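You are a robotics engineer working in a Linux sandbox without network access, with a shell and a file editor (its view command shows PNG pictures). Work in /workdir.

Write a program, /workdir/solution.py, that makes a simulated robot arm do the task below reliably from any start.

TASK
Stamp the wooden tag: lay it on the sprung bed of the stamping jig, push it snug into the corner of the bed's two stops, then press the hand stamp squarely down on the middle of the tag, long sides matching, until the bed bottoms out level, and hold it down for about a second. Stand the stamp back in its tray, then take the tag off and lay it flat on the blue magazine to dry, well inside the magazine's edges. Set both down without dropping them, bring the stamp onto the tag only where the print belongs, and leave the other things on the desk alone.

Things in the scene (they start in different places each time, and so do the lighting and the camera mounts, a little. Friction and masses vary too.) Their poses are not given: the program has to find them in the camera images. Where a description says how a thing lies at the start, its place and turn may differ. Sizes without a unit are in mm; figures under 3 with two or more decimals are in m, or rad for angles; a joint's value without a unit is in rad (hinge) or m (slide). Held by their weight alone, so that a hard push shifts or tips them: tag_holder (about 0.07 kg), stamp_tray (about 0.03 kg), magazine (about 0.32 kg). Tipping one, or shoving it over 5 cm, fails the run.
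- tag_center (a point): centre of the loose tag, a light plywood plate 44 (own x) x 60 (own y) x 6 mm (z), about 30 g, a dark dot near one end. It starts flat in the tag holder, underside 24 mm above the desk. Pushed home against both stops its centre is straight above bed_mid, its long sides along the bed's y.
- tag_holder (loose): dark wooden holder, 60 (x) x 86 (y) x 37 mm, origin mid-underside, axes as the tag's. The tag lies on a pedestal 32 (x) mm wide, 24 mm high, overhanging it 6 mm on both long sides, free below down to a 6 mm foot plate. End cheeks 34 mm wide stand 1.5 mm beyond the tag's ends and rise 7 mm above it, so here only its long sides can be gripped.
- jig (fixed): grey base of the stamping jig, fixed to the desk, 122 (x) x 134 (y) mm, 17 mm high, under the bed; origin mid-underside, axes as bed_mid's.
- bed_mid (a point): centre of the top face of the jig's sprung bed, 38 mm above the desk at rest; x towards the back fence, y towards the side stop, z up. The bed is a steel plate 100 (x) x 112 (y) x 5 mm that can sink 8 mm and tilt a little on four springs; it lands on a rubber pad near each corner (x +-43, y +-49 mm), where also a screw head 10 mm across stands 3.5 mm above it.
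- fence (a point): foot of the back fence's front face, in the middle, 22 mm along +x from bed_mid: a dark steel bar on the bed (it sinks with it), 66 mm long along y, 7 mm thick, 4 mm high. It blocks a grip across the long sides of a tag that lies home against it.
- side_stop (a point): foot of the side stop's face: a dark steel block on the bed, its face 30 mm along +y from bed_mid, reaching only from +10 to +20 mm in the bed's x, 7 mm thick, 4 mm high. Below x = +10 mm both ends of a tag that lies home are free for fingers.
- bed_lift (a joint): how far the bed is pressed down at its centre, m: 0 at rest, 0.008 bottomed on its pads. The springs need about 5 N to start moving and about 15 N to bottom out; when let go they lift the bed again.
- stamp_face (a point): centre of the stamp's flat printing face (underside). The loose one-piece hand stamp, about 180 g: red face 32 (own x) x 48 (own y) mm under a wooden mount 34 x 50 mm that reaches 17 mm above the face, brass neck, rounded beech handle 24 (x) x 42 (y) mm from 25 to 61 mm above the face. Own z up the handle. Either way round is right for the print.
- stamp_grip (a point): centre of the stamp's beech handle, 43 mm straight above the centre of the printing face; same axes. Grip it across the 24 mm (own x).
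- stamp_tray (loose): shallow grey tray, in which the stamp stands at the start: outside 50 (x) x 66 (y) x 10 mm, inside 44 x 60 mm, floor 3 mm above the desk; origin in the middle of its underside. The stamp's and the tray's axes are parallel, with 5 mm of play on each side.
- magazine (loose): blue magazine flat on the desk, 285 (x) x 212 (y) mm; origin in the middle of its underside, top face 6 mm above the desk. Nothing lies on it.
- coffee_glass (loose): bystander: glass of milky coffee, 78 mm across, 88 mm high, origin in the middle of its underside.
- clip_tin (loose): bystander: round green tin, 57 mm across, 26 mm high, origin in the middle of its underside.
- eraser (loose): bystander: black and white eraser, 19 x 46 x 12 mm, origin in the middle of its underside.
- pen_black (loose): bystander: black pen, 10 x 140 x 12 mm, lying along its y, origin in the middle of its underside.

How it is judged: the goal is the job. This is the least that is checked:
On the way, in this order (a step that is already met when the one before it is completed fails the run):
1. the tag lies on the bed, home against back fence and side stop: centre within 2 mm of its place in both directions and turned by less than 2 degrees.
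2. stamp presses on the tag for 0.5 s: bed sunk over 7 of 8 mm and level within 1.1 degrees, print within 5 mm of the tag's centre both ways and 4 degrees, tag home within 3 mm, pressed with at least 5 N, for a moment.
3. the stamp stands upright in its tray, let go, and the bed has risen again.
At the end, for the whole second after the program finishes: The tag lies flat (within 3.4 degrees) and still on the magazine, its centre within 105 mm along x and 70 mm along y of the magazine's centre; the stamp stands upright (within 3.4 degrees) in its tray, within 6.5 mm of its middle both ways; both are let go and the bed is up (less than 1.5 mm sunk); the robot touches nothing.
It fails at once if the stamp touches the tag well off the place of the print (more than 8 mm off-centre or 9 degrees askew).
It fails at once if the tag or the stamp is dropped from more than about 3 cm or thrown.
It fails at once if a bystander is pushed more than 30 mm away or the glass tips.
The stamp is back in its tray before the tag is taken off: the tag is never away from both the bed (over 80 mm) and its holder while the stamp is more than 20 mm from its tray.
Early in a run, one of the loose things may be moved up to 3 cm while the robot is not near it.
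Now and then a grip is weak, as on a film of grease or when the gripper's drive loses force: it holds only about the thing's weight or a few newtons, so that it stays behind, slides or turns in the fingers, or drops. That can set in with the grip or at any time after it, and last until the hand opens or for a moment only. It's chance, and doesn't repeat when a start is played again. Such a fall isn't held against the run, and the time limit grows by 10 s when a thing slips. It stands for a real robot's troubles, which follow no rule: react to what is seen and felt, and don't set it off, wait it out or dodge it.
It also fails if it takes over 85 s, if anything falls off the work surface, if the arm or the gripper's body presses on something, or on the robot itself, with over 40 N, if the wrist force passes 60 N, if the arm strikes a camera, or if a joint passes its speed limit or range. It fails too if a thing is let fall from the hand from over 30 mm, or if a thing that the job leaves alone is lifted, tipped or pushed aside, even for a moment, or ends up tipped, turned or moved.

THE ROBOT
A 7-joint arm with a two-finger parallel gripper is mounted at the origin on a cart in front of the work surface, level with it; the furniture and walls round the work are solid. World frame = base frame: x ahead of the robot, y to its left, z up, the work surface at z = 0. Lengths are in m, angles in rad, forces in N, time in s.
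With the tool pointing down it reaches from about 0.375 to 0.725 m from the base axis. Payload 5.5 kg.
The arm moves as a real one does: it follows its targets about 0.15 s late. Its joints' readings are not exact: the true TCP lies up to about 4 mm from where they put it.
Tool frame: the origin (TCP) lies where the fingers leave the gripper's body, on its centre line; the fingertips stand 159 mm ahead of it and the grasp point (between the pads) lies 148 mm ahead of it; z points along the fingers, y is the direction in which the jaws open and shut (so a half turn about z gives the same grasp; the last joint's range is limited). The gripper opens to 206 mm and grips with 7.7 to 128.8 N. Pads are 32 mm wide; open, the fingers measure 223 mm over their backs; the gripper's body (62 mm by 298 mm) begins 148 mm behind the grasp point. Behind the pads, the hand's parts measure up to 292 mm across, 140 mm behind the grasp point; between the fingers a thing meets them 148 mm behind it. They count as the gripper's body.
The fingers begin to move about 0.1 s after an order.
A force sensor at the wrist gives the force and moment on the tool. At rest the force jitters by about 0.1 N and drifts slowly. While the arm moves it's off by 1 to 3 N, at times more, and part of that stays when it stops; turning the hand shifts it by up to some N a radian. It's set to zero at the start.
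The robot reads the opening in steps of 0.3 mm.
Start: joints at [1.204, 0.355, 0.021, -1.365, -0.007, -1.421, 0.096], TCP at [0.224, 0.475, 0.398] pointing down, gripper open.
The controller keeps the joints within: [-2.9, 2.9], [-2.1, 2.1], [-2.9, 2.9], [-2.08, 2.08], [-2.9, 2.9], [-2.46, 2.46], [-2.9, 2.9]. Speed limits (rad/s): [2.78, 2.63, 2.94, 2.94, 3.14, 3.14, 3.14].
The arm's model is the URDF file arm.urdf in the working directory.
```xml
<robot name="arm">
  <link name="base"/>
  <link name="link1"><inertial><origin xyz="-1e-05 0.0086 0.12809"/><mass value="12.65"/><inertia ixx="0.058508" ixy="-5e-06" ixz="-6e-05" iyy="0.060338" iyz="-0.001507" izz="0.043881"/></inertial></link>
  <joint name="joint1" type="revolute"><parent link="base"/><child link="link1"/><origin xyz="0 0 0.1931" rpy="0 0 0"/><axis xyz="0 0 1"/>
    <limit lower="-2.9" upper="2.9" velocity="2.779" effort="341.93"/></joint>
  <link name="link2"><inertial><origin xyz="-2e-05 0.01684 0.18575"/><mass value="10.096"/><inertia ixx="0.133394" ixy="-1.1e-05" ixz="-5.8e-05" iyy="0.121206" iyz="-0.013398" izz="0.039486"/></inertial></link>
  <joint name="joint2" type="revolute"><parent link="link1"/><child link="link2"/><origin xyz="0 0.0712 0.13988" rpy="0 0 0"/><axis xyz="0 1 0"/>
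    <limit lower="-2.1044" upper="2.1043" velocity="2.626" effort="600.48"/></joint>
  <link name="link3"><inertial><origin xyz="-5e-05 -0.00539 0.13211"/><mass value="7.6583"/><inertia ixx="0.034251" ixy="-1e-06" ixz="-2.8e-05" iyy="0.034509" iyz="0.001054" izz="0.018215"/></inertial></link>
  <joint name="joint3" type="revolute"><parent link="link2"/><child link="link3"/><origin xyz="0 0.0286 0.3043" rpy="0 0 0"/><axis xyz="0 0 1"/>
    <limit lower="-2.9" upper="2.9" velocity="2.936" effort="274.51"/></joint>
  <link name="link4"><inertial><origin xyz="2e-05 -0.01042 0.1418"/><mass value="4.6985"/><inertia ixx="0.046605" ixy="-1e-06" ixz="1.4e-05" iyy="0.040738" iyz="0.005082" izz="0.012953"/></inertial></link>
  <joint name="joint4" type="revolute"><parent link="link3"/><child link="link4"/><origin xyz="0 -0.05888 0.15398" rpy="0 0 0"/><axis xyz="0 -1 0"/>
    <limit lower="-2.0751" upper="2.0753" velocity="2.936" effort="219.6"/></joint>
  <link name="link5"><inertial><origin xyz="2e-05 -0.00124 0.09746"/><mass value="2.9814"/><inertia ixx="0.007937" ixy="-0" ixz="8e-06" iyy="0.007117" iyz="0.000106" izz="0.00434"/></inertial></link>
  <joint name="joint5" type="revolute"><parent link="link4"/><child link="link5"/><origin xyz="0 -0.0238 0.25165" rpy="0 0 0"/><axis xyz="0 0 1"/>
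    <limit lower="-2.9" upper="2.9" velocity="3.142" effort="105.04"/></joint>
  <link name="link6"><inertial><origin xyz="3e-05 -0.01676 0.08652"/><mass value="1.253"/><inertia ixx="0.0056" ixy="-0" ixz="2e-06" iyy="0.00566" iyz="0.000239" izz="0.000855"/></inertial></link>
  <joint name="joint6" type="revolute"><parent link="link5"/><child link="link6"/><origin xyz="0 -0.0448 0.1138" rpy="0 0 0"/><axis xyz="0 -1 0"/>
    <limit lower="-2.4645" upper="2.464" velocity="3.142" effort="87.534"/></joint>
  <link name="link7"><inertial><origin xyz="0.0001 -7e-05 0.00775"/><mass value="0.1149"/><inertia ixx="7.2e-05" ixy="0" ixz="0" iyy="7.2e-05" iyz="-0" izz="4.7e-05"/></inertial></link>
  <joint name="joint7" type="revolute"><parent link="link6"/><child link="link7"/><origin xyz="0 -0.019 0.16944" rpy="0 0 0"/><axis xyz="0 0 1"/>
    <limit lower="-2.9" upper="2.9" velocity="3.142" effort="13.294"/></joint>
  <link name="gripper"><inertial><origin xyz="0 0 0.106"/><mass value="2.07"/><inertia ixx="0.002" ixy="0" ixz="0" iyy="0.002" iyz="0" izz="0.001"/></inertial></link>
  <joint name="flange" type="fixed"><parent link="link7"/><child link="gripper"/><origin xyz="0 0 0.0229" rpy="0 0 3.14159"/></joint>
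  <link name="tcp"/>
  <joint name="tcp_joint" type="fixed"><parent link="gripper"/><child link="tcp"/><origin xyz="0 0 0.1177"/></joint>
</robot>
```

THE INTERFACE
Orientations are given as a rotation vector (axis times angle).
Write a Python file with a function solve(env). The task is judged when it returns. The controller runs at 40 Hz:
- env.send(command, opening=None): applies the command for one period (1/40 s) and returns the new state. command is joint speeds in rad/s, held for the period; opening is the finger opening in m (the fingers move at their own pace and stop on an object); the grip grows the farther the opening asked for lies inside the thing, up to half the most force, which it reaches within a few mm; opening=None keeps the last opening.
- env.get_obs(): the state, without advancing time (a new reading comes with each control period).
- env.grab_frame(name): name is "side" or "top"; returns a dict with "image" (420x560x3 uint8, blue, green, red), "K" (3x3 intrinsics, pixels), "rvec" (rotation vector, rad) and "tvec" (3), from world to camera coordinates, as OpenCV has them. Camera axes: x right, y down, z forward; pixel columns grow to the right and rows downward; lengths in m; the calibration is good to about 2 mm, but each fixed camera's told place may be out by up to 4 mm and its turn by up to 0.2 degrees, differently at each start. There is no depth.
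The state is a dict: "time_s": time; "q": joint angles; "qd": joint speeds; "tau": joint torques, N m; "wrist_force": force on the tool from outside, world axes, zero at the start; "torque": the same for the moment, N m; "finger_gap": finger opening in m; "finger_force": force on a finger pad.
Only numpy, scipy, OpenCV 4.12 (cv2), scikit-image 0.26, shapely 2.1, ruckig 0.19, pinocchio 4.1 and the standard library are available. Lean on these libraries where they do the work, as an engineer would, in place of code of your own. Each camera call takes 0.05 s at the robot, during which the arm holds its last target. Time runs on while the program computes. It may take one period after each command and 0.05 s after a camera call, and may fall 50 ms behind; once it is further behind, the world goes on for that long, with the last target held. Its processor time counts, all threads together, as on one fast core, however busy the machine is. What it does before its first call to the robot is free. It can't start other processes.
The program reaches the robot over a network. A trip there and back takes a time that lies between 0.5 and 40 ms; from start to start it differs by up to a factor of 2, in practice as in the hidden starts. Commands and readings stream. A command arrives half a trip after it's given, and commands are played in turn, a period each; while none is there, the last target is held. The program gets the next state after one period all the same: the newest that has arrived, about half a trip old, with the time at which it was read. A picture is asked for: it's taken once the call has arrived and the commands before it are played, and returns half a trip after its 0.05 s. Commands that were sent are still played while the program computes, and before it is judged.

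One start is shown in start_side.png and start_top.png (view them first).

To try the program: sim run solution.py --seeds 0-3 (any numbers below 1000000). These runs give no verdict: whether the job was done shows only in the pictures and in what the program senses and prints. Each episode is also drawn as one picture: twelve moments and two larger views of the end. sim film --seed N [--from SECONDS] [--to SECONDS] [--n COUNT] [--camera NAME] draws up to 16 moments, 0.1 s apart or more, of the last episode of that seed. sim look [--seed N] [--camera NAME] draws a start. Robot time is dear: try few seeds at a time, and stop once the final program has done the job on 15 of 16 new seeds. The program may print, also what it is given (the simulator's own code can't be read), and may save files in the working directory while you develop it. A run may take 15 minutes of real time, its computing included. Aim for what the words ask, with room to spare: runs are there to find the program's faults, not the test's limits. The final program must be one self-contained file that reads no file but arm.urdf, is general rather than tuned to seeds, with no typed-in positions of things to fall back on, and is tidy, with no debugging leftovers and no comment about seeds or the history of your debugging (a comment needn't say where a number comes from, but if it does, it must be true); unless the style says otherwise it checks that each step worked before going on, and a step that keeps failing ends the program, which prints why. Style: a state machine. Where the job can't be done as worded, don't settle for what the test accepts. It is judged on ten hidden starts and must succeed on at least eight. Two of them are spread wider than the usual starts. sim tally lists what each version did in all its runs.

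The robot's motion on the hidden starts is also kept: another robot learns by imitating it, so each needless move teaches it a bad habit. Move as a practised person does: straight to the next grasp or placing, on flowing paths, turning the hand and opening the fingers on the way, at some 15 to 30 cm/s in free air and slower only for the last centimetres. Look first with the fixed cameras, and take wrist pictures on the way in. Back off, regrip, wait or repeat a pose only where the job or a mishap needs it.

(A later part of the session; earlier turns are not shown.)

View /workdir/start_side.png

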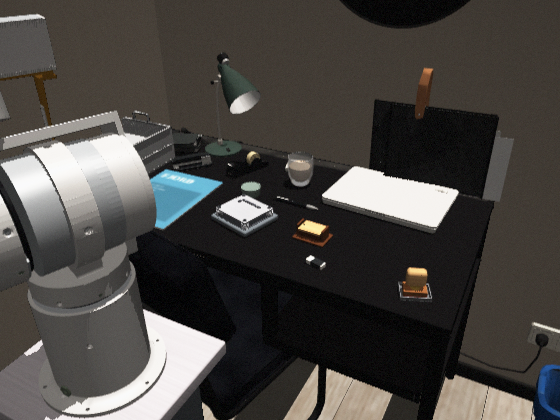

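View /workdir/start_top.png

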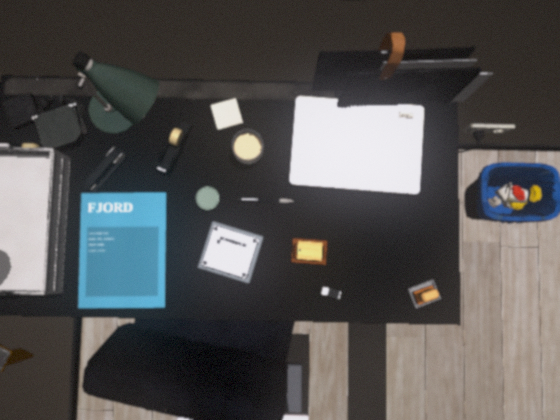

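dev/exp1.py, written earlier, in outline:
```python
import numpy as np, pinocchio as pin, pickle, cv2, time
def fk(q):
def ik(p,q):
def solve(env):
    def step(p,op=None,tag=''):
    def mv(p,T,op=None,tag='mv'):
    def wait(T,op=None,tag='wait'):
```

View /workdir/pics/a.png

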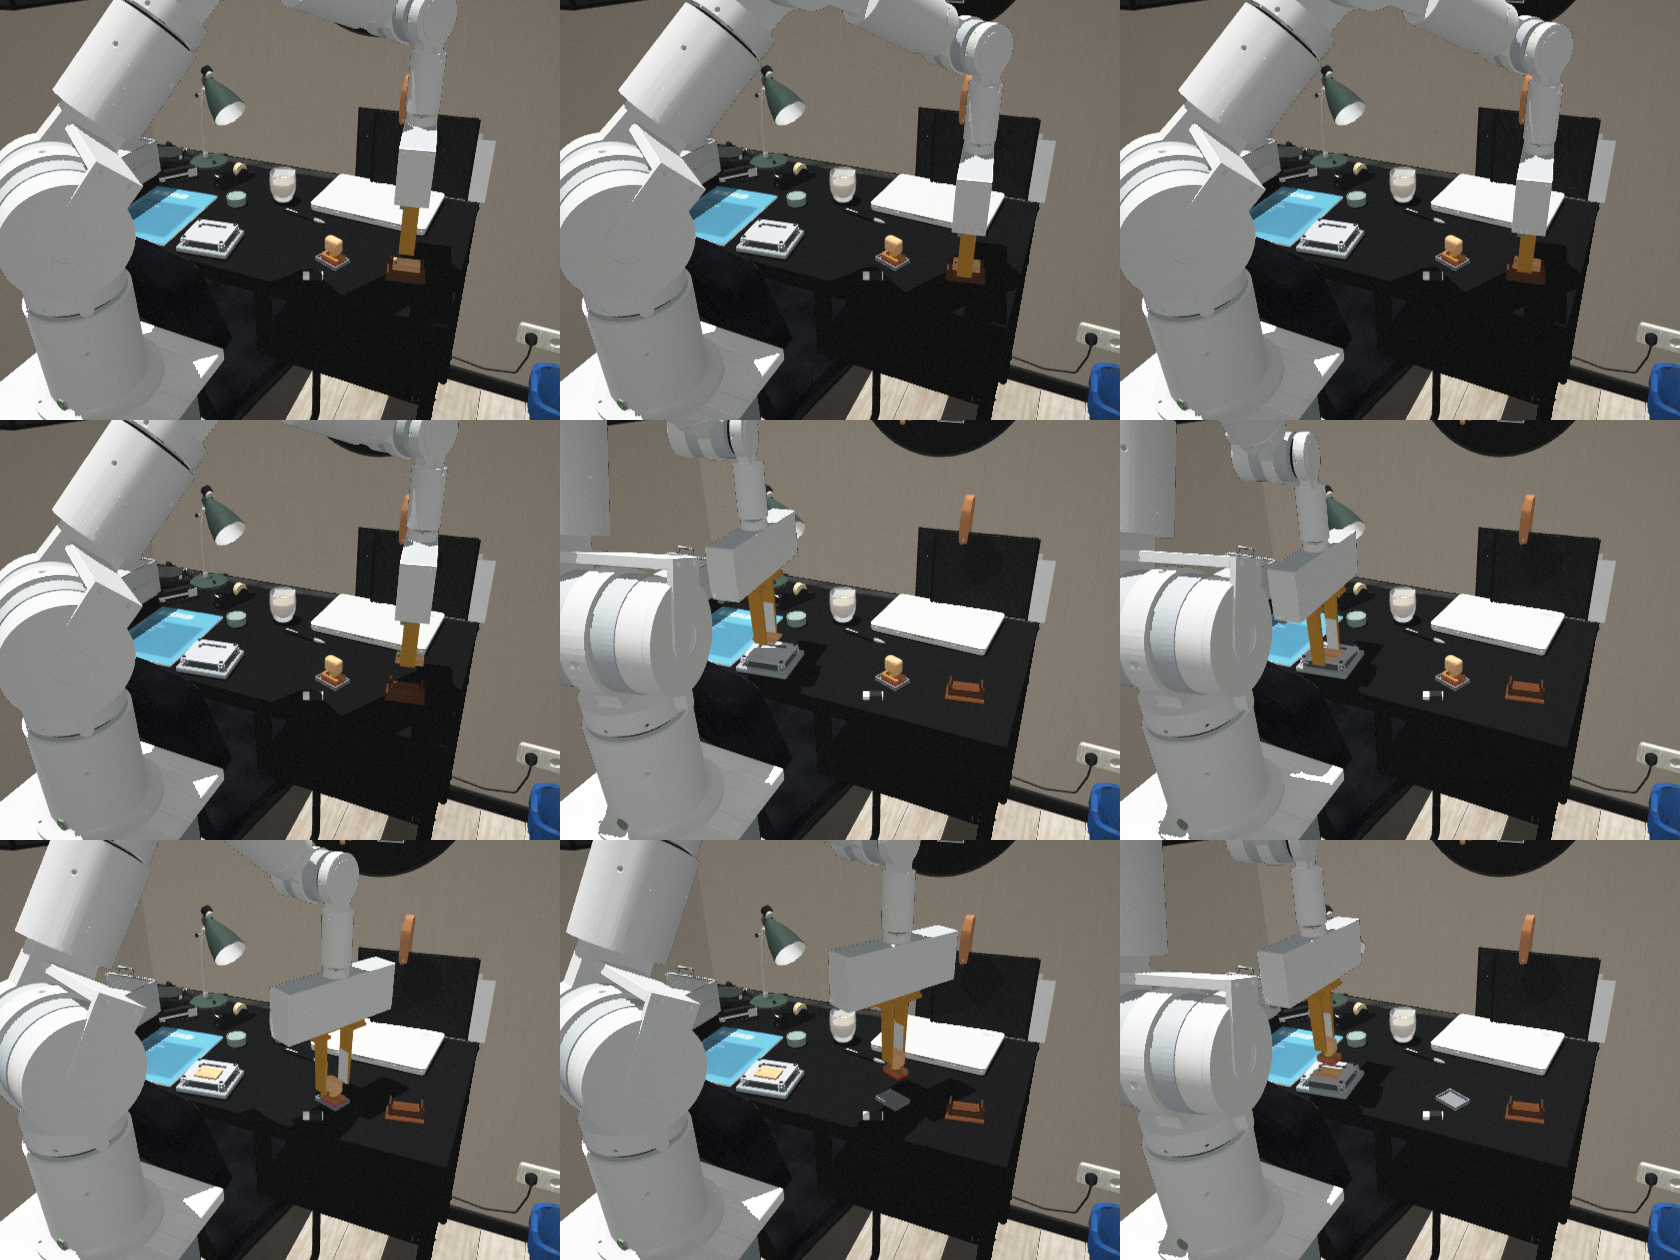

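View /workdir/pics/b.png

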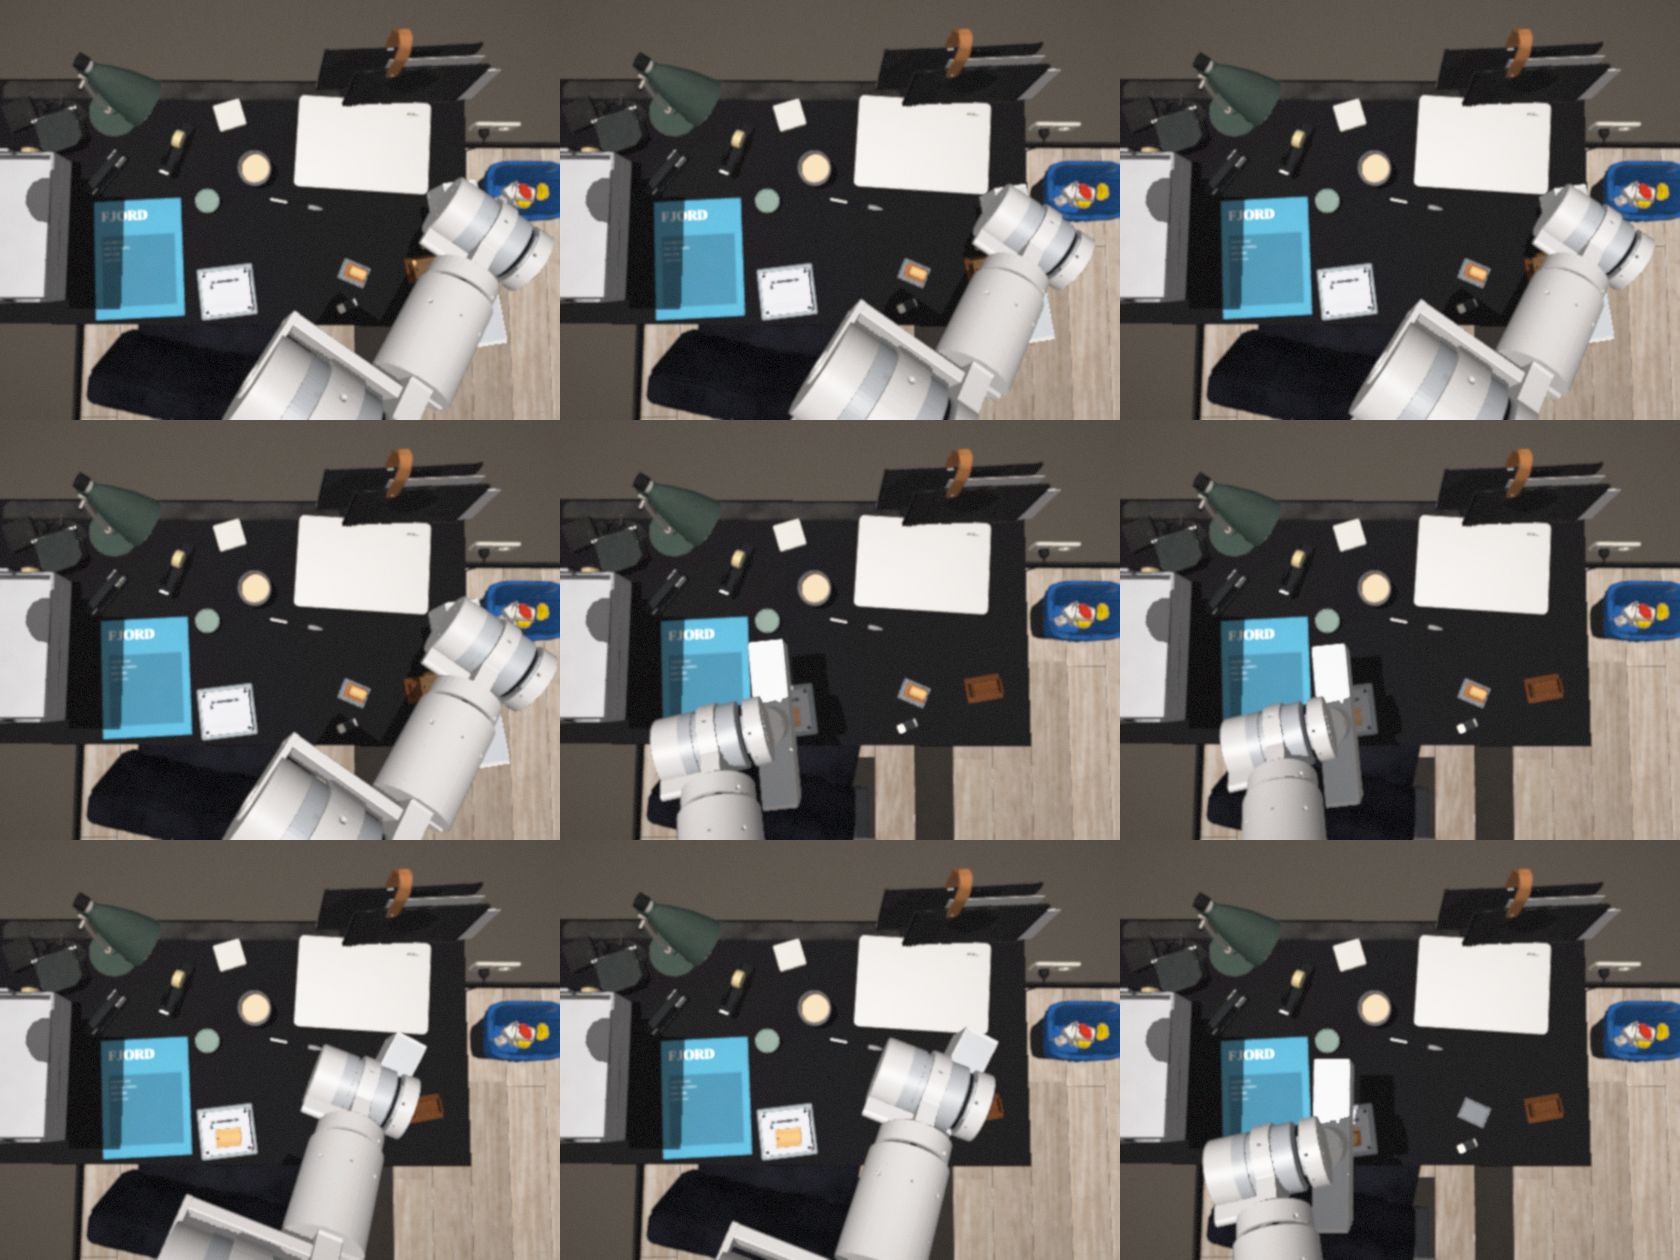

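```bash
cd /workdir; cat > dev/p2.py <<'E'
import pickle,cv2,numpy as np,sys
sys.path.insert(0,'dev'); from exp1 import fk
log=[];fr=[];F=open('dev/exp1.pkl','rb')
try:
    while 1:
        k,v=pickle.load(F); (log if k=='s' else fr).append(v)
except EOFError: pass
out=[]
for o,t,s in fr[:1]+fr[2:]:
    p=fk(o['q']); g=o['finger_gap']
    pr=lambda P: cv2.projectPoints(np.array(P,float).reshape(-1,3),s['rvec'],s['tvec'],s['K'],None)[0].reshape(-1,2)
    u=pr(p[:3])[0].round().astype(int); x0,y0=u[0]-35,u[1]-55
    im=cv2.resize(np.uint8(255*(s['image'][y0:y0+80,x0:x0+70]/255)**.7),None,fx=8,fy=8,interpolation=cv2.INTER_NEAREST)
    c,sn=np.cos(p[3]),np.sin(p[3]); R=np.array([[c,-sn,0],[sn,c,0],[0,0,1]])
    for sg in(-1,1):
        for a in(g/2,g/2+.0085):
            for b in(-.016,.016):
                for z in (0,.05,.1):
                    v=(pr(p[:3]+R@[sg*a,b,z])[0]-[x0,y0]+.5)*8; cv2.circle(im,tuple(v.astype(int)),2,(0,255,0),-1)
    out.append(im)
cv2.imwrite('pics/a.png',np.vstack([np.hstack(out[i:i+3]) for i in(0,3,6)]))
E
python dev/p2.py
```

View /workdir/pics/a.png

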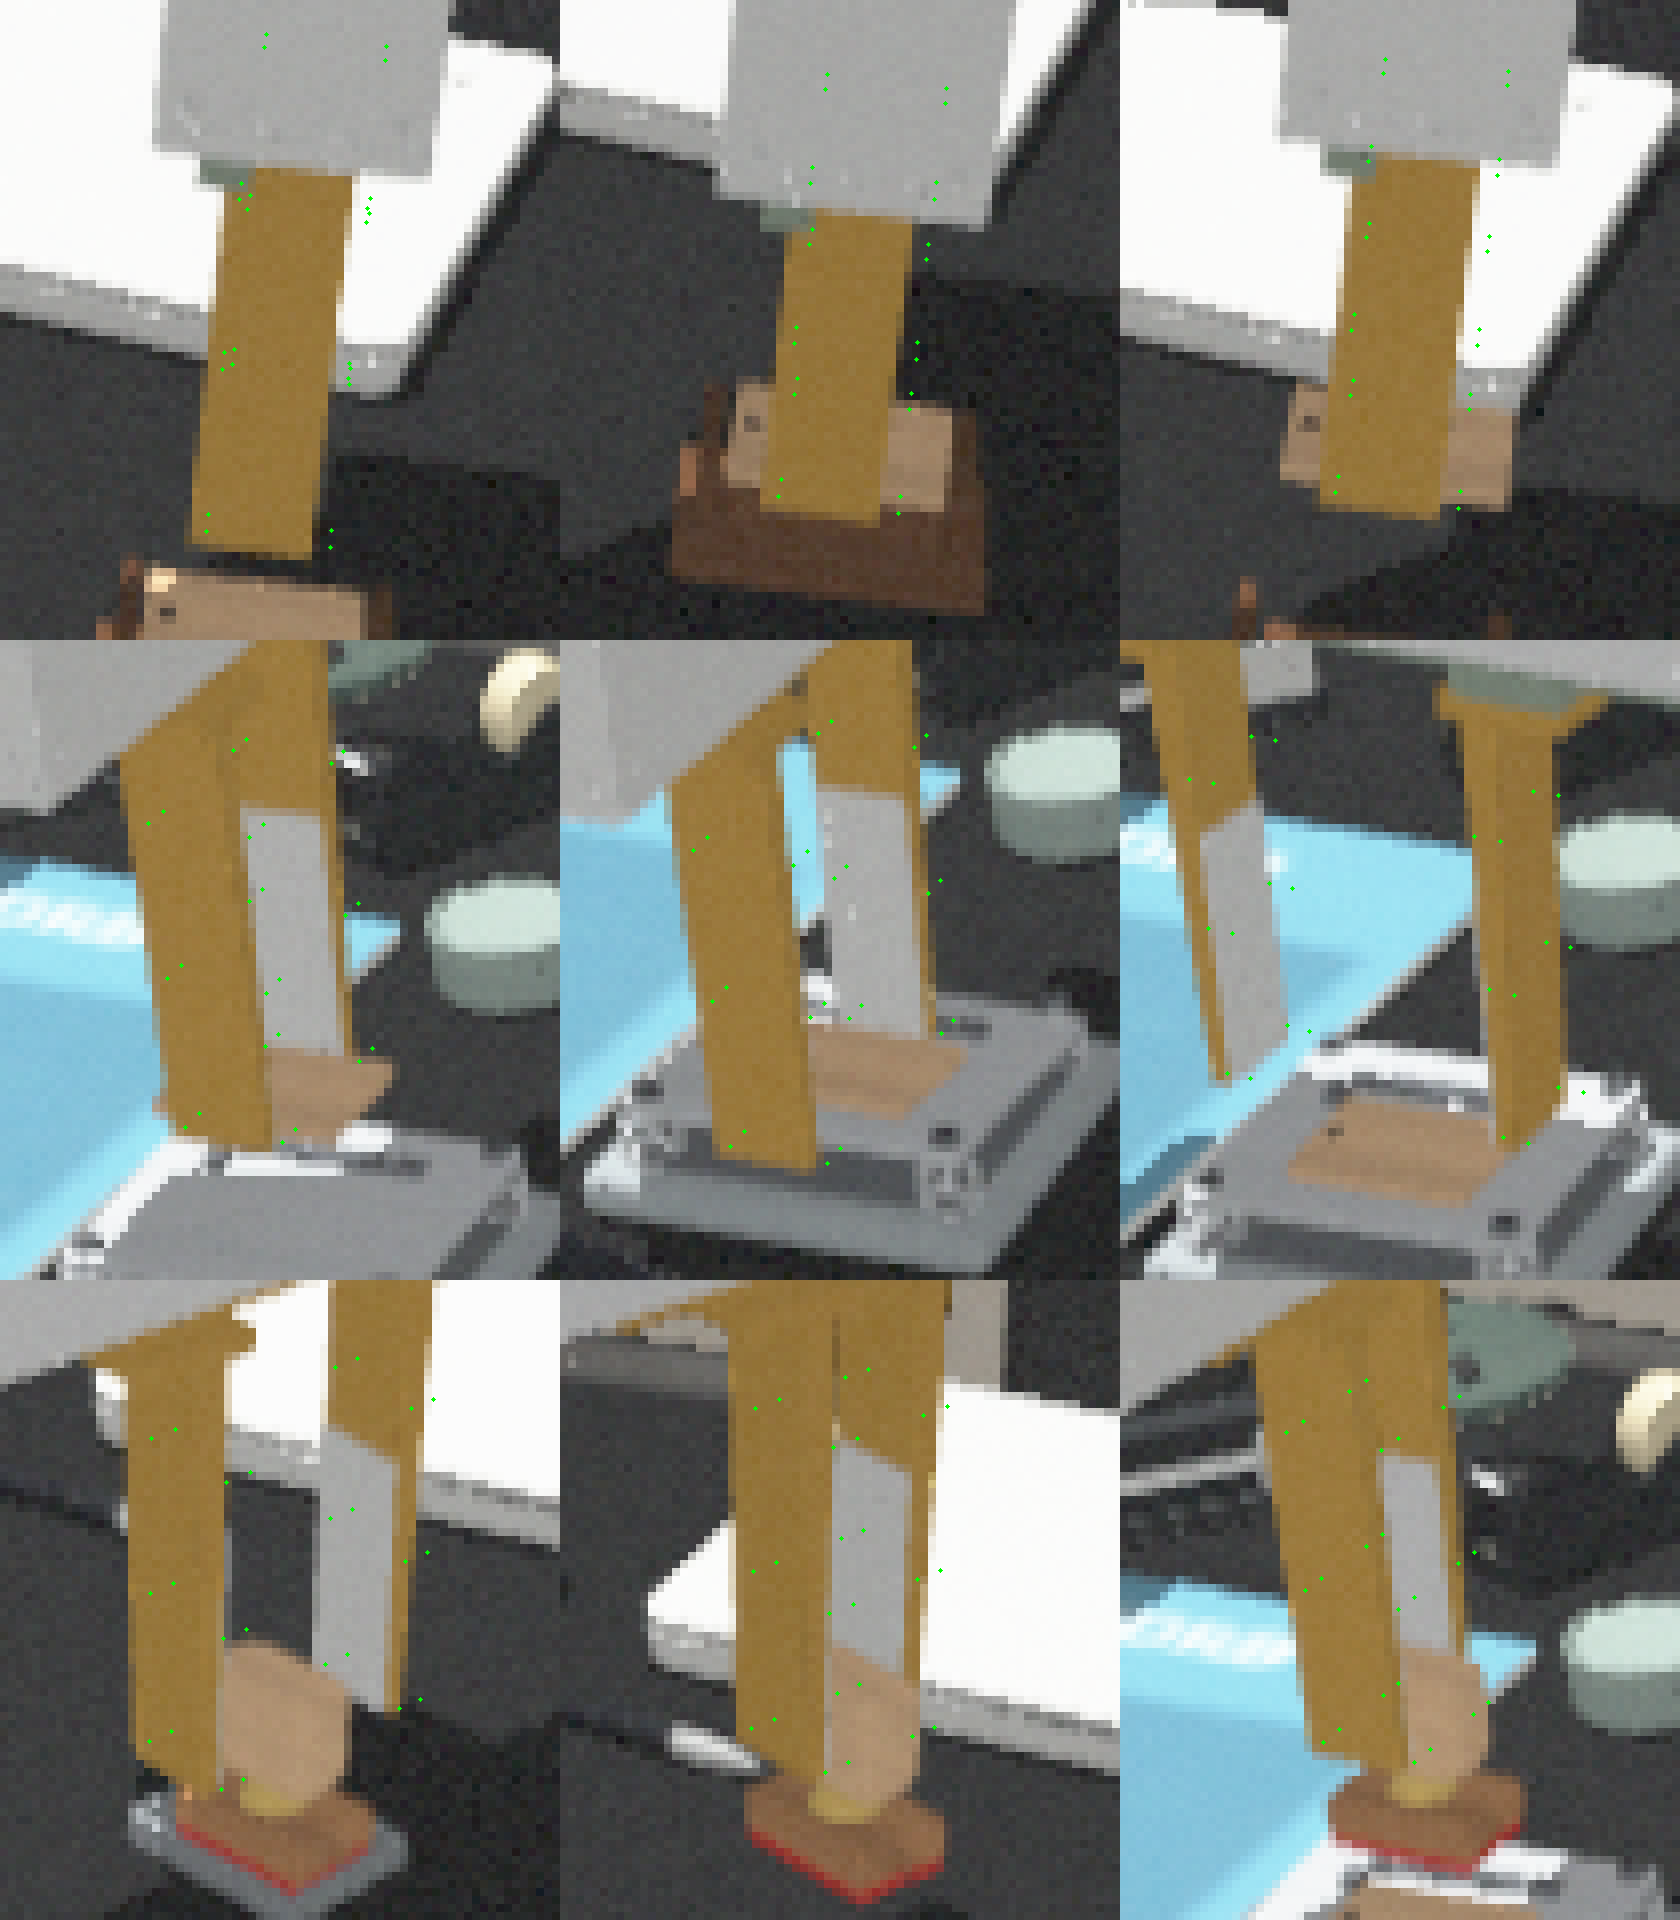

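```bash
cd /workdir; python -c "import matplotlib; print(matplotlib.__version__)"; cat > dev/p3.py <<'E'
import pickle,cv2,numpy as np,sys
sys.path.insert(0,'dev'); from exp1 import *
np.set_printoptions(precision=2,suppress=True,linewidth=200)
log=[];F=open('dev/exp1.pkl','rb')
try:
    while 1:
        k,v=pickle.load(F)
        if k=='s': log.append(v)
except EOFError: pass
q=log[0][3]['q'].copy(); Q=[]
for t,p,x,o in log:
    q=ik(p,q); Q.append(q)
Q=np.array(Q); A=np.array([l[3]['q'] for l in log]); T=np.array([l[3]['time_s'] for l in log])
tau=np.array([l[3]['tau']-pin.computeGeneralizedGravity(m,d,l[3]['q']) for l in log])
pickle.dump((T,Q,A,tau),open('dev/j.pkl','wb'))
for a,b in((5.9,7),(8.3,9.8),(13.3,14.7),(16.6,18.4)):
    print()
    for i in np.where((T>a)&(T<b))[0][::2]:
        j=[1,3,5]
        print('%.2f'%T[i],'cmdv',(Q[i]-Q[i-1])[j]*40e3,'v',log[i][3]['qd'][j]*1e3,'err',(Q[i]-A[i])[j]*1e3,'tau',tau[i,j])
E
python dev/p3.py
```

```text

5.92 cmdv [ 39.38 -41.35  80.71] v [ 74.79 -81.33 159.43] err [ 7.45 -9.25 18.21] tau [23.93 -6.23  4.72]
5.97 cmdv [ 24.04 -24.82  48.85] v [ 61.86 -65.48 128.93] err [ 5.38 -7.04 13.82] tau [21.89 -6.04  4.59]
6.03 cmdv [ 10.97 -11.22  22.18] v [ 45.09 -47.46  97.55] err [ 3.47 -4.96  9.61] tau [20.64 -5.83  4.51]
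6.08 cmdv [ 2.3  -2.35  4.65] v [ 28.94 -31.68  67.48] err [ 1.8  -3.17  5.9 ] tau [20.62 -5.93  4.47]
6.12 cmdv [-0.  0.  0.] v [ 15.12 -18.1   41.74] err [ 0.74 -1.95  3.26] tau [22.   -6.36  4.56]
6.17 cmdv [0. 0. 0.] v [ 3.42 -6.76 22.88] err [ 0.3  -1.42  1.7 ] tau [25.04 -7.38  4.65]
6.22 cmdv [-0. -0.  0.] v [ 0.98  0.04 12.15] err [ 0.31 -1.33  0.93] tau [26.02 -8.52  4.67]
6.28 cmdv [-0.  0.  0.] v [-0.06 -0.2   6.77] err [ 0.28 -1.33  0.46] tau [25.4  -8.81  4.76]
6.33 cmdv [-0. -0.  0.] v [ 0.58 -0.37  3.68] err [ 0.29 -1.32  0.26] tau [25.1  -9.16  4.79]
6.38 cmdv [ 0.  0. -0.] v [ 0.42 -0.76  1.47] err [ 0.32 -1.34  0.11] tau [24.91 -9.56  4.86]
6.42 cmdv [0. 0. 0.] v [ 0.36 -0.54  0.97] err [ 0.28 -1.32  0.08] tau [24.82 -9.9   4.88]
6.47 cmdv [-0.  0.  0.] v [ 0.26 -0.63  1.84] err [ 0.32 -1.33  0.02] tau [ 24.85 -10.31   4.82]
6.53 cmdv [-0. -0.  0.] v [ 1.77 -0.    0.58] err [ 0.28 -1.37  0.01] tau [ 24.87 -10.69   4.85]
6.58 cmdv [-0. -0.  0.] v [ 1.34 -0.    0.87] err [ 0.3  -1.34  0.01] tau [ 24.82 -11.14   4.83]
6.72 cmdv [-0. -0.  0.] v [ 0.44 -4.27  0.47] err [ 0.32 -0.77 -0.05] tau [24.85 -9.34  4.79]
6.78 cmdv [ 0.  0. -0.] v [-0.6  -2.    1.09] err [ 0.32 -0.61 -0.04] tau [24.87 -9.26  4.85]
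6.83 cmdv [-0.  0.  0.] v [ 0.69 -0.43 -1.93] err [ 0.3  -0.57 -0.04] tau [24.86 -9.41  4.85]
6.88 cmdv [-0.  0.  0.] v [-0.54  1.36 -0.79] err [ 0.29 -0.56 -0.05] tau [24.83 -9.46  4.88]
6.92 cmdv [ 0.  0. -0.] v [ 0.25  0.01 -0.64] err [ 0.31 -0.57 -0.04] tau [24.81 -9.43  4.8 ]
6.97 cmdv [-0. -0.  0.] v [0.04 0.57 0.28] err [ 0.31 -0.58 -0.02] tau [24.85 -9.46  4.83]

8.32 cmdv [-0.4   0.41 -0.82] v [ 0.74  0.85 -0.9 ] err [ 0.3  -0.53 -0.03] tau [24.81 -9.43  4.89]
8.38 cmdv [ -6.99   7.13 -14.12] v [-0.09 -0.64 -0.43] err [ 0.07 -0.33 -0.54] tau [24.61 -9.4   4.82]
8.43 cmdv [-20.08  20.64 -40.71] v [ 0.16 -1.8   0.59] err [-0.78  0.51 -2.25] tau [22.68 -8.81  4.49]
8.47 cmdv [-37.04  38.66 -75.68] v [ 0.47 -0.72 -0.98] err [-2.43  2.2  -5.58] tau [16.42 -6.75  3.35]
8.53 cmdv [ -55.46   59.31 -114.74] v [-0.44 -0.84  0.53] err [ -4.96   4.92 -10.79] tau [ 2.98 -2.23  0.51]
8.57 cmdv [ -73.23   81.05 -154.25] v [ 0.2  -0.24  0.25] err [ -8.4    8.71 -17.99] tau [-19.56   5.72  -4.63]
8.62 cmdv [ -88.63  102.48 -191.08] v [ -5.65   7.8  -85.51] err [-12.59  13.46 -25.43] tau [-48.42  15.63  -7.42]
8.68 cmdv [-100.38  122.28 -222.62] v [ -36.68   46.33 -171.4 ] err [-16.5   18.04 -29.45] tau [-63.66  21.53  -6.12]
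8.72 cmdv [-107.68  139.11 -246.75] v [ -75.48   94.21 -198.99] err [-19.01  21.23 -32.05] tau [-65.8   22.62  -5.41]
8.78 cmdv [-110.19  151.68 -261.83] v [-109.05  137.5  -217.53] err [-19.86  22.78 -34.56] tau [-59.4   20.12  -5.53]
8.82 cmdv [-108.02  158.79 -266.76] v [-131.35  166.65 -236.85] err [-19.2   23.02 -36.48] tau [-49.02  16.09  -5.69]
8.88 cmdv [-101.59  159.48 -261.02] v [-140.36  178.3  -253.42] err [-17.53  22.35 -37.34] tau [-38.53  12.26  -5.74]
8.93 cmdv [ -91.61  153.19 -244.76] v [-135.98  176.94 -262.58] err [-15.33  21.17 -36.9 ] tau [-30.07   9.51  -5.62]
8.97 cmdv [ -78.94  139.93 -218.84] v [-124.82  169.6  -259.51] err [-12.82  19.64 -35.05] tau [-24.28   7.9   -5.44]
9.03 cmdv [ -64.52  120.36 -184.86] v [-108.11  156.93 -248.45] err [-10.45  17.73 -31.98] tau [-21.06   7.06  -5.19]
9.07 cmdv [ -49.32   95.95 -145.25] v [ -89.95  142.33 -226.73] err [ -8.14  15.36 -27.83] tau [-19.76   6.37  -4.99]
9.12 cmdv [ -34.32   68.92 -103.22] v [ -70.14  123.43 -196.84] err [ -6.05  12.46 -22.87] tau [-19.58   5.66  -4.78]
9.18 cmdv [-20.57  42.21 -62.77] v [ -52.68  103.04 -160.98] err [ -4.12   9.25 -17.47] tau [-19.96   4.8   -4.58]
9.22 cmdv [ -9.29  19.29 -28.58] v [ -37.27   79.07 -123.05] err [ -2.52   5.88 -12.16] tau [-20.81   4.14  -4.46]
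9.28 cmdv [-1.95  4.06 -6.  ] v [-21.83  52.49 -85.65] err [-1.18  3.   -7.55] tau [-21.99   3.93  -4.46]
9.32 cmdv [-0.  0.  0.] v [ -9.35  28.04 -50.53] err [-0.37  1.01 -4.17] tau [-23.97   4.56  -4.48]
9.38 cmdv [ 0.  0. -0.] v [ -1.56   8.75 -26.57] err [-0.12  0.14 -2.23] tau [-26.8    6.09  -4.6 ]
9.43 cmdv [ 0.  0. -0.] v [  0.78   0.19 -15.89] err [-0.11 -0.05 -1.25] tau [-27.77   7.75  -4.72]
9.47 cmdv [ 0.  0. -0.] v [-0.24  0.16 -7.28] err [-0.1  -0.01 -0.68] tau [-27.77   8.11  -4.74]
9.53 cmdv [ 0. -0.  0.] v [-0.3  -0.25 -3.32] err [-0.12 -0.03 -0.41] tau [-28.1    8.5   -4.77]
9.57 cmdv [-0. -0.  0.] v [ 1.02  0.29 -1.81] err [-0.06 -0.01 -0.27] tau [-28.6    8.89  -4.83]
9.62 cmdv [-0. -0.  0.] v [ 0.35 -0.7  -0.42] err [-0.09  0.   -0.2 ] tau [-29.09   9.31  -4.89]
9.68 cmdv [ 0.  0. -0.] v [ 0.35  0.77 -1.18] err [-0.11 -0.01 -0.13] tau [-29.65   9.74  -4.88]
9.72 cmdv [-0. -0.  0.] v [ 0.83  0.44 -0.73] err [-0.08 -0.04 -0.08] tau [-30.29  10.16  -4.88]
9.78 cmdv [-0. -0.  0.] v [-0.36 -1.13  0.43] err [-0.09 -0.04 -0.1 ] tau [-30.89  10.6   -4.89]

13.31 cmdv [ 69.3  -54.97 124.24] v [111.04 -90.15 180.39] err [12.2  -9.98 22.36] tau [27.76 -7.55  4.98]
13.36 cmdv [ 48.06 -37.52  85.56] v [ 98.16 -76.27 162.95] err [ 9.58 -7.87 18.5 ] tau [22.63 -6.41  4.88]
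13.41 cmdv [ 26.95 -20.82  47.75] v [ 81.06 -60.91 133.01] err [ 6.66 -5.63 13.94] tau [18.49 -5.65  4.65]
13.46 cmdv [ 9.66 -7.43 17.08] v [ 60.22 -42.34 100.4 ] err [ 3.83 -3.58  9.29] tau [15.96 -5.37  4.51]
13.51 cmdv [ 0.57 -0.44  1.01] v [ 36.19 -24.82  67.17] err [ 1.56 -1.99  5.34] tau [15.68 -5.65  4.48]
13.56 cmdv [-0.  0. -0.] v [14.79 -8.84 37.97] err [ 0.29 -1.16  2.75] tau [18.15 -6.49  4.52]
13.61 cmdv [ 0. -0.  0.] v [-0.21 -0.4  19.16] err [-0.08 -0.94  1.38] tau [22.96 -7.77  4.71]
13.66 cmdv [-0. -0.  0.] v [-0.56  0.94  9.55] err [-0.05 -0.95  0.64] tau [21.67 -7.91  4.68]
13.71 cmdv [ 0. -0.  0.] v [-0.63  0.07  3.6 ] err [-0.03 -0.97  0.27] tau [20.37 -7.97  4.81]
13.76 cmdv [ 0. -0.  0.] v [-0.58  1.54  2.32] err [-0.04 -0.92  0.13] tau [19.36 -8.11  4.85]
13.81 cmdv [ 0. -0.  0.] v [0.13 0.08 1.57] err [-0.03 -0.91  0.09] tau [18.56 -8.25  4.81]
13.86 cmdv [ 0.  0. -0.] v [ 0.35 -0.89 -0.28] err [-0.06 -0.91 -0.01] tau [17.83 -8.4   4.85]
13.91 cmdv [-0.  0. -0.] v [ 0.24 -0.66  0.16] err [-0.05 -0.95 -0.02] tau [17.23 -8.54  4.87]
13.96 cmdv [ 15.41 -11.8   27.2 ] v [-1.12 -0.69  0.71] err [ 0.69 -1.51  1.35] tau [17.5  -8.81  4.92]
14.01 cmdv [ 15.44 -11.77  27.2 ] v [-0.26 -0.52  8.2 ] err [ 1.47 -2.11  2.43] tau [ 21.71 -10.09   5.12]
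14.06 cmdv [ 15.46 -11.74  27.2 ] v [-1.13 -4.21 18.94] err [ 2.27 -2.64  3.09] tau [ 27.87 -11.21   4.98]
14.11 cmdv [ 15.49 -11.71  27.2 ] v [  0.86 -10.56  24.51] err [ 3.03 -2.93  3.37] tau [ 35.27 -10.98   4.95]
14.16 cmdv [ 15.52 -11.68  27.19] v [  7.37 -15.2   25.19] err [ 3.64 -2.87  3.48] tau [ 38.21 -10.46   4.85]
14.21 cmdv [ 15.54 -11.65  27.19] v [ 15.25 -17.15  26.5 ] err [ 3.9  -2.67  3.58] tau [37.15 -9.84  4.88]
14.26 cmdv [ 15.57 -11.62  27.19] v [ 21.2  -16.27  27.64] err [ 3.76 -2.45  3.67] tau [34.89 -9.45  4.92]
14.31 cmdv [ 15.6  -11.6   27.19] v [ 22.95 -14.56  26.27] err [ 3.42 -2.29  3.67] tau [32.69 -9.23  4.9 ]
14.36 cmdv [ 15.62 -11.57  27.18] v [ 22.3  -12.72  26.72] err [ 3.06 -2.21  3.75] tau [31.21 -9.33  4.92]
14.41 cmdv [ 15.65 -11.54  27.18] v [ 20.65 -10.97  26.84] err [ 2.73 -2.22  3.71] tau [30.6  -9.4   4.91]
14.46 cmdv [ 15.68 -11.51  27.18] v [20.03 -9.93 27.34] err [ 2.59 -2.26  3.73] tau [30.53 -9.55  4.89]
14.51 cmdv [ 15.7  -11.48  27.18] v [ 15.86 -10.91  27.88] err [ 2.43 -2.29  3.68] tau [30.92 -9.67  4.93]
14.56 cmdv [ 15.73 -11.45  27.18] v [ 16.26 -11.99  27.67] err [ 2.41 -2.33  3.71] tau [31.35 -9.68  4.88]
14.61 cmdv [ 15.76 -11.42  27.17] v [ 14.62 -11.4   27.39] err [ 2.46 -2.33  3.69] tau [31.68 -9.72  4.93]
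14.66 cmdv [ 15.78 -11.39  27.17] v [ 15.62 -11.99  26.66] err [ 2.43 -2.31  3.67] tau [31.99 -9.7   4.92]

16.61 cmdv [ 3.28 -2.14  5.42] v [ 3.09 -2.04  3.78] err [ 1.29 -1.52  1.73] tau [ 37.42 -11.26   6.28]
16.66 cmdv [ 3.28 -2.14  5.42] v [2.04 0.57 1.19] err [ 1.37 -1.61  1.9 ] tau [ 38.6  -11.65   6.63]
16.71 cmdv [-0. -0.  0.] v [-0.    0.41  0.25] err [ 1.34 -1.56  1.9 ] tau [ 40.7  -11.94   7.01]
16.76 cmdv [ 0. -0.  0.] v [ 0.35 -0.99  0.2 ] err [ 1.31 -1.6   1.91] tau [ 41.08 -12.21   7.16]
16.81 cmdv [0. 0. 0.] v [ 0.19 -0.95  0.54] err [ 1.38 -1.6   1.89] tau [ 41.22 -12.2    7.3 ]
16.86 cmdv [0. 0. 0.] v [ 0.4  -0.01  0.31] err [ 1.38 -1.6   1.88] tau [ 41.25 -12.21   7.35]
16.91 cmdv [0. 0. 0.] v [-0.45  1.03  0.1 ] err [ 1.33 -1.63  1.9 ] tau [ 41.26 -12.21   7.41]
16.96 cmdv [0. 0. 0.] v [ 0.34 -0.19  0.31] err [ 1.35 -1.63  1.88] tau [ 41.21 -12.25   7.41]
17.01 cmdv [0. 0. 0.] v [-0.2  -0.3  -0.22] err [ 1.31 -1.57  1.9 ] tau [ 41.19 -12.28   7.39]
17.06 cmdv [0. 0. 0.] v [ 0.21 -0.37  0.9 ] err [ 1.32 -1.62  1.89] tau [ 41.19 -12.23   7.36]
17.11 cmdv [0. 0. 0.] v [-0.12  0.55 -0.71] err [ 1.32 -1.59  1.92] tau [ 41.22 -12.25   7.34]
17.16 cmdv [0. 0. 0.] v [-0.26 -1.73 -0.67] err [ 1.32 -1.6   1.91] tau [ 41.25 -12.21   7.39]
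17.21 cmdv [0. 0. 0.] v [0.13 0.41 0.61] err [ 1.36 -1.6   1.88] tau [ 41.2  -12.23   7.4 ]
17.26 cmdv [0. 0. 0.] v [0.06 0.55 0.19] err [ 1.31 -1.6   1.91] tau [ 41.22 -12.26   7.44]
17.31 cmdv [-0.59  0.39 -0.98] v [ 0.52 -0.52  0.17] err [ 1.29 -1.57  1.87] tau [ 41.23 -12.26   7.35]
17.36 cmdv [-2.83  1.85 -4.68] v [-0.25 -0.83  0.51] err [ 1.23 -1.57  1.71] tau [ 41.03 -12.24   7.41]
17.41 cmdv [ -6.23   4.07 -10.3 ] v [ 0.22 -0.01  0.21] err [ 0.97 -1.35  1.26] tau [ 40.23 -12.06   7.26]
17.46 cmdv [-10.26   6.73 -16.99] v [ 0.18 -0.09  1.44] err [ 0.5  -1.03  0.46] tau [ 38.21 -11.71   6.94]
17.51 cmdv [-14.48   9.52 -24.  ] v [ 0.04  0.33 -0.03] err [-0.18 -0.57 -0.61] tau [ 34.64 -10.91   6.39]
17.56 cmdv [-18.5   12.22 -30.7 ] v [ 0.95  0.63 -0.65] err [-1.06 -0.03 -2.1 ] tau [29.44 -9.85  5.33]
17.61 cmdv [-21.99  14.6  -36.58] v [-0.47  0.15 -0.21] err [-2.09  0.68 -3.84] tau [22.4  -8.3   4.05]
17.66 cmdv [-24.72  16.52 -41.23] v [ 0.86 -0.84 -0.38] err [-3.31  1.49 -5.83] tau [13.76 -6.32  2.3 ]
17.71 cmdv [-26.51  17.83 -44.33] v [-1.1   0.91 -0.17] err [-4.64  2.36 -8.03] tau [ 3.8  -4.03  0.26]
17.76 cmdv [-27.25  18.46 -45.7 ] v [ 0.32  0.49 -1.26] err [ -5.99   3.27 -10.29] tau [-7.1  -1.52 -2.18]
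17.81 cmdv [-26.91  18.36 -45.25] v [ 0.87  2.93 -6.12] err [ -7.35   4.17 -12.48] tau [-18.54   1.13  -4.25]
17.86 cmdv [-25.5   17.52 -43.02] v [-0.76  1.15 -7.7 ] err [ -8.62   5.01 -14.44] tau [-28.87   4.05  -6.62]
17.91 cmdv [-23.13  16.   -39.12] v [-11.6    8.76 -21.97] err [ -9.48   5.6  -15.73] tau [-30.91   4.59  -7.83]
17.96 cmdv [-19.95  13.88 -33.82] v [-19.96  17.6  -38.6 ] err [ -9.74   5.63 -15.89] tau [-29.25   3.57  -7.86]
18.01 cmdv [-16.17  11.3  -27.47] v [-24.12  19.18 -44.62] err [ -9.51   5.3  -15.24] tau [-26.4    2.61  -7.5 ]
18.06 cmdv [-12.07   8.47 -20.53] v [-22.41  17.56 -37.98] err [ -9.01   4.85 -14.22] tau [-24.28   2.42  -7.12]
18.11 cmdv [ -7.98   5.61 -13.59] v [-20.95  11.83 -31.08] err [ -8.38   4.5  -13.25] tau [-23.05   2.67  -7.  ]
18.16 cmdv [-4.3   3.03 -7.32] v [-15.01   7.42 -23.85] err [ -7.73   4.16 -12.33] tau [-22.65   2.88  -7.08]
18.21 cmdv [-1.49  1.05 -2.54] v [-10.96   6.43 -17.19] err [ -7.16   3.87 -11.54] tau [-22.77   3.07  -7.1 ]
18.26 cmdv [-0.09  0.06 -0.15] v [ -5.9    4.75 -10.79] err [ -6.76   3.63 -10.88] tau [-23.18   3.15  -7.2 ]
18.31 cmdv [ 0. -0.  0.] v [-3.22  3.06 -6.18] err [ -6.52   3.45 -10.48] tau [-23.87   3.24  -7.22]
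18.36 cmdv [-0.  0. -0.] v [-1.19  1.53 -1.39] err [ -6.42   3.37 -10.29] tau [-24.65   3.27  -7.33]
Traceback (most recent call last):
  File "<string>", line 1, in <module>
    import matplotlib; print(matplotlib.__version__)
    ^^^^^^^^^^^^^^^^^
ModuleNotFoundError: No module named 'matplotlib'
```

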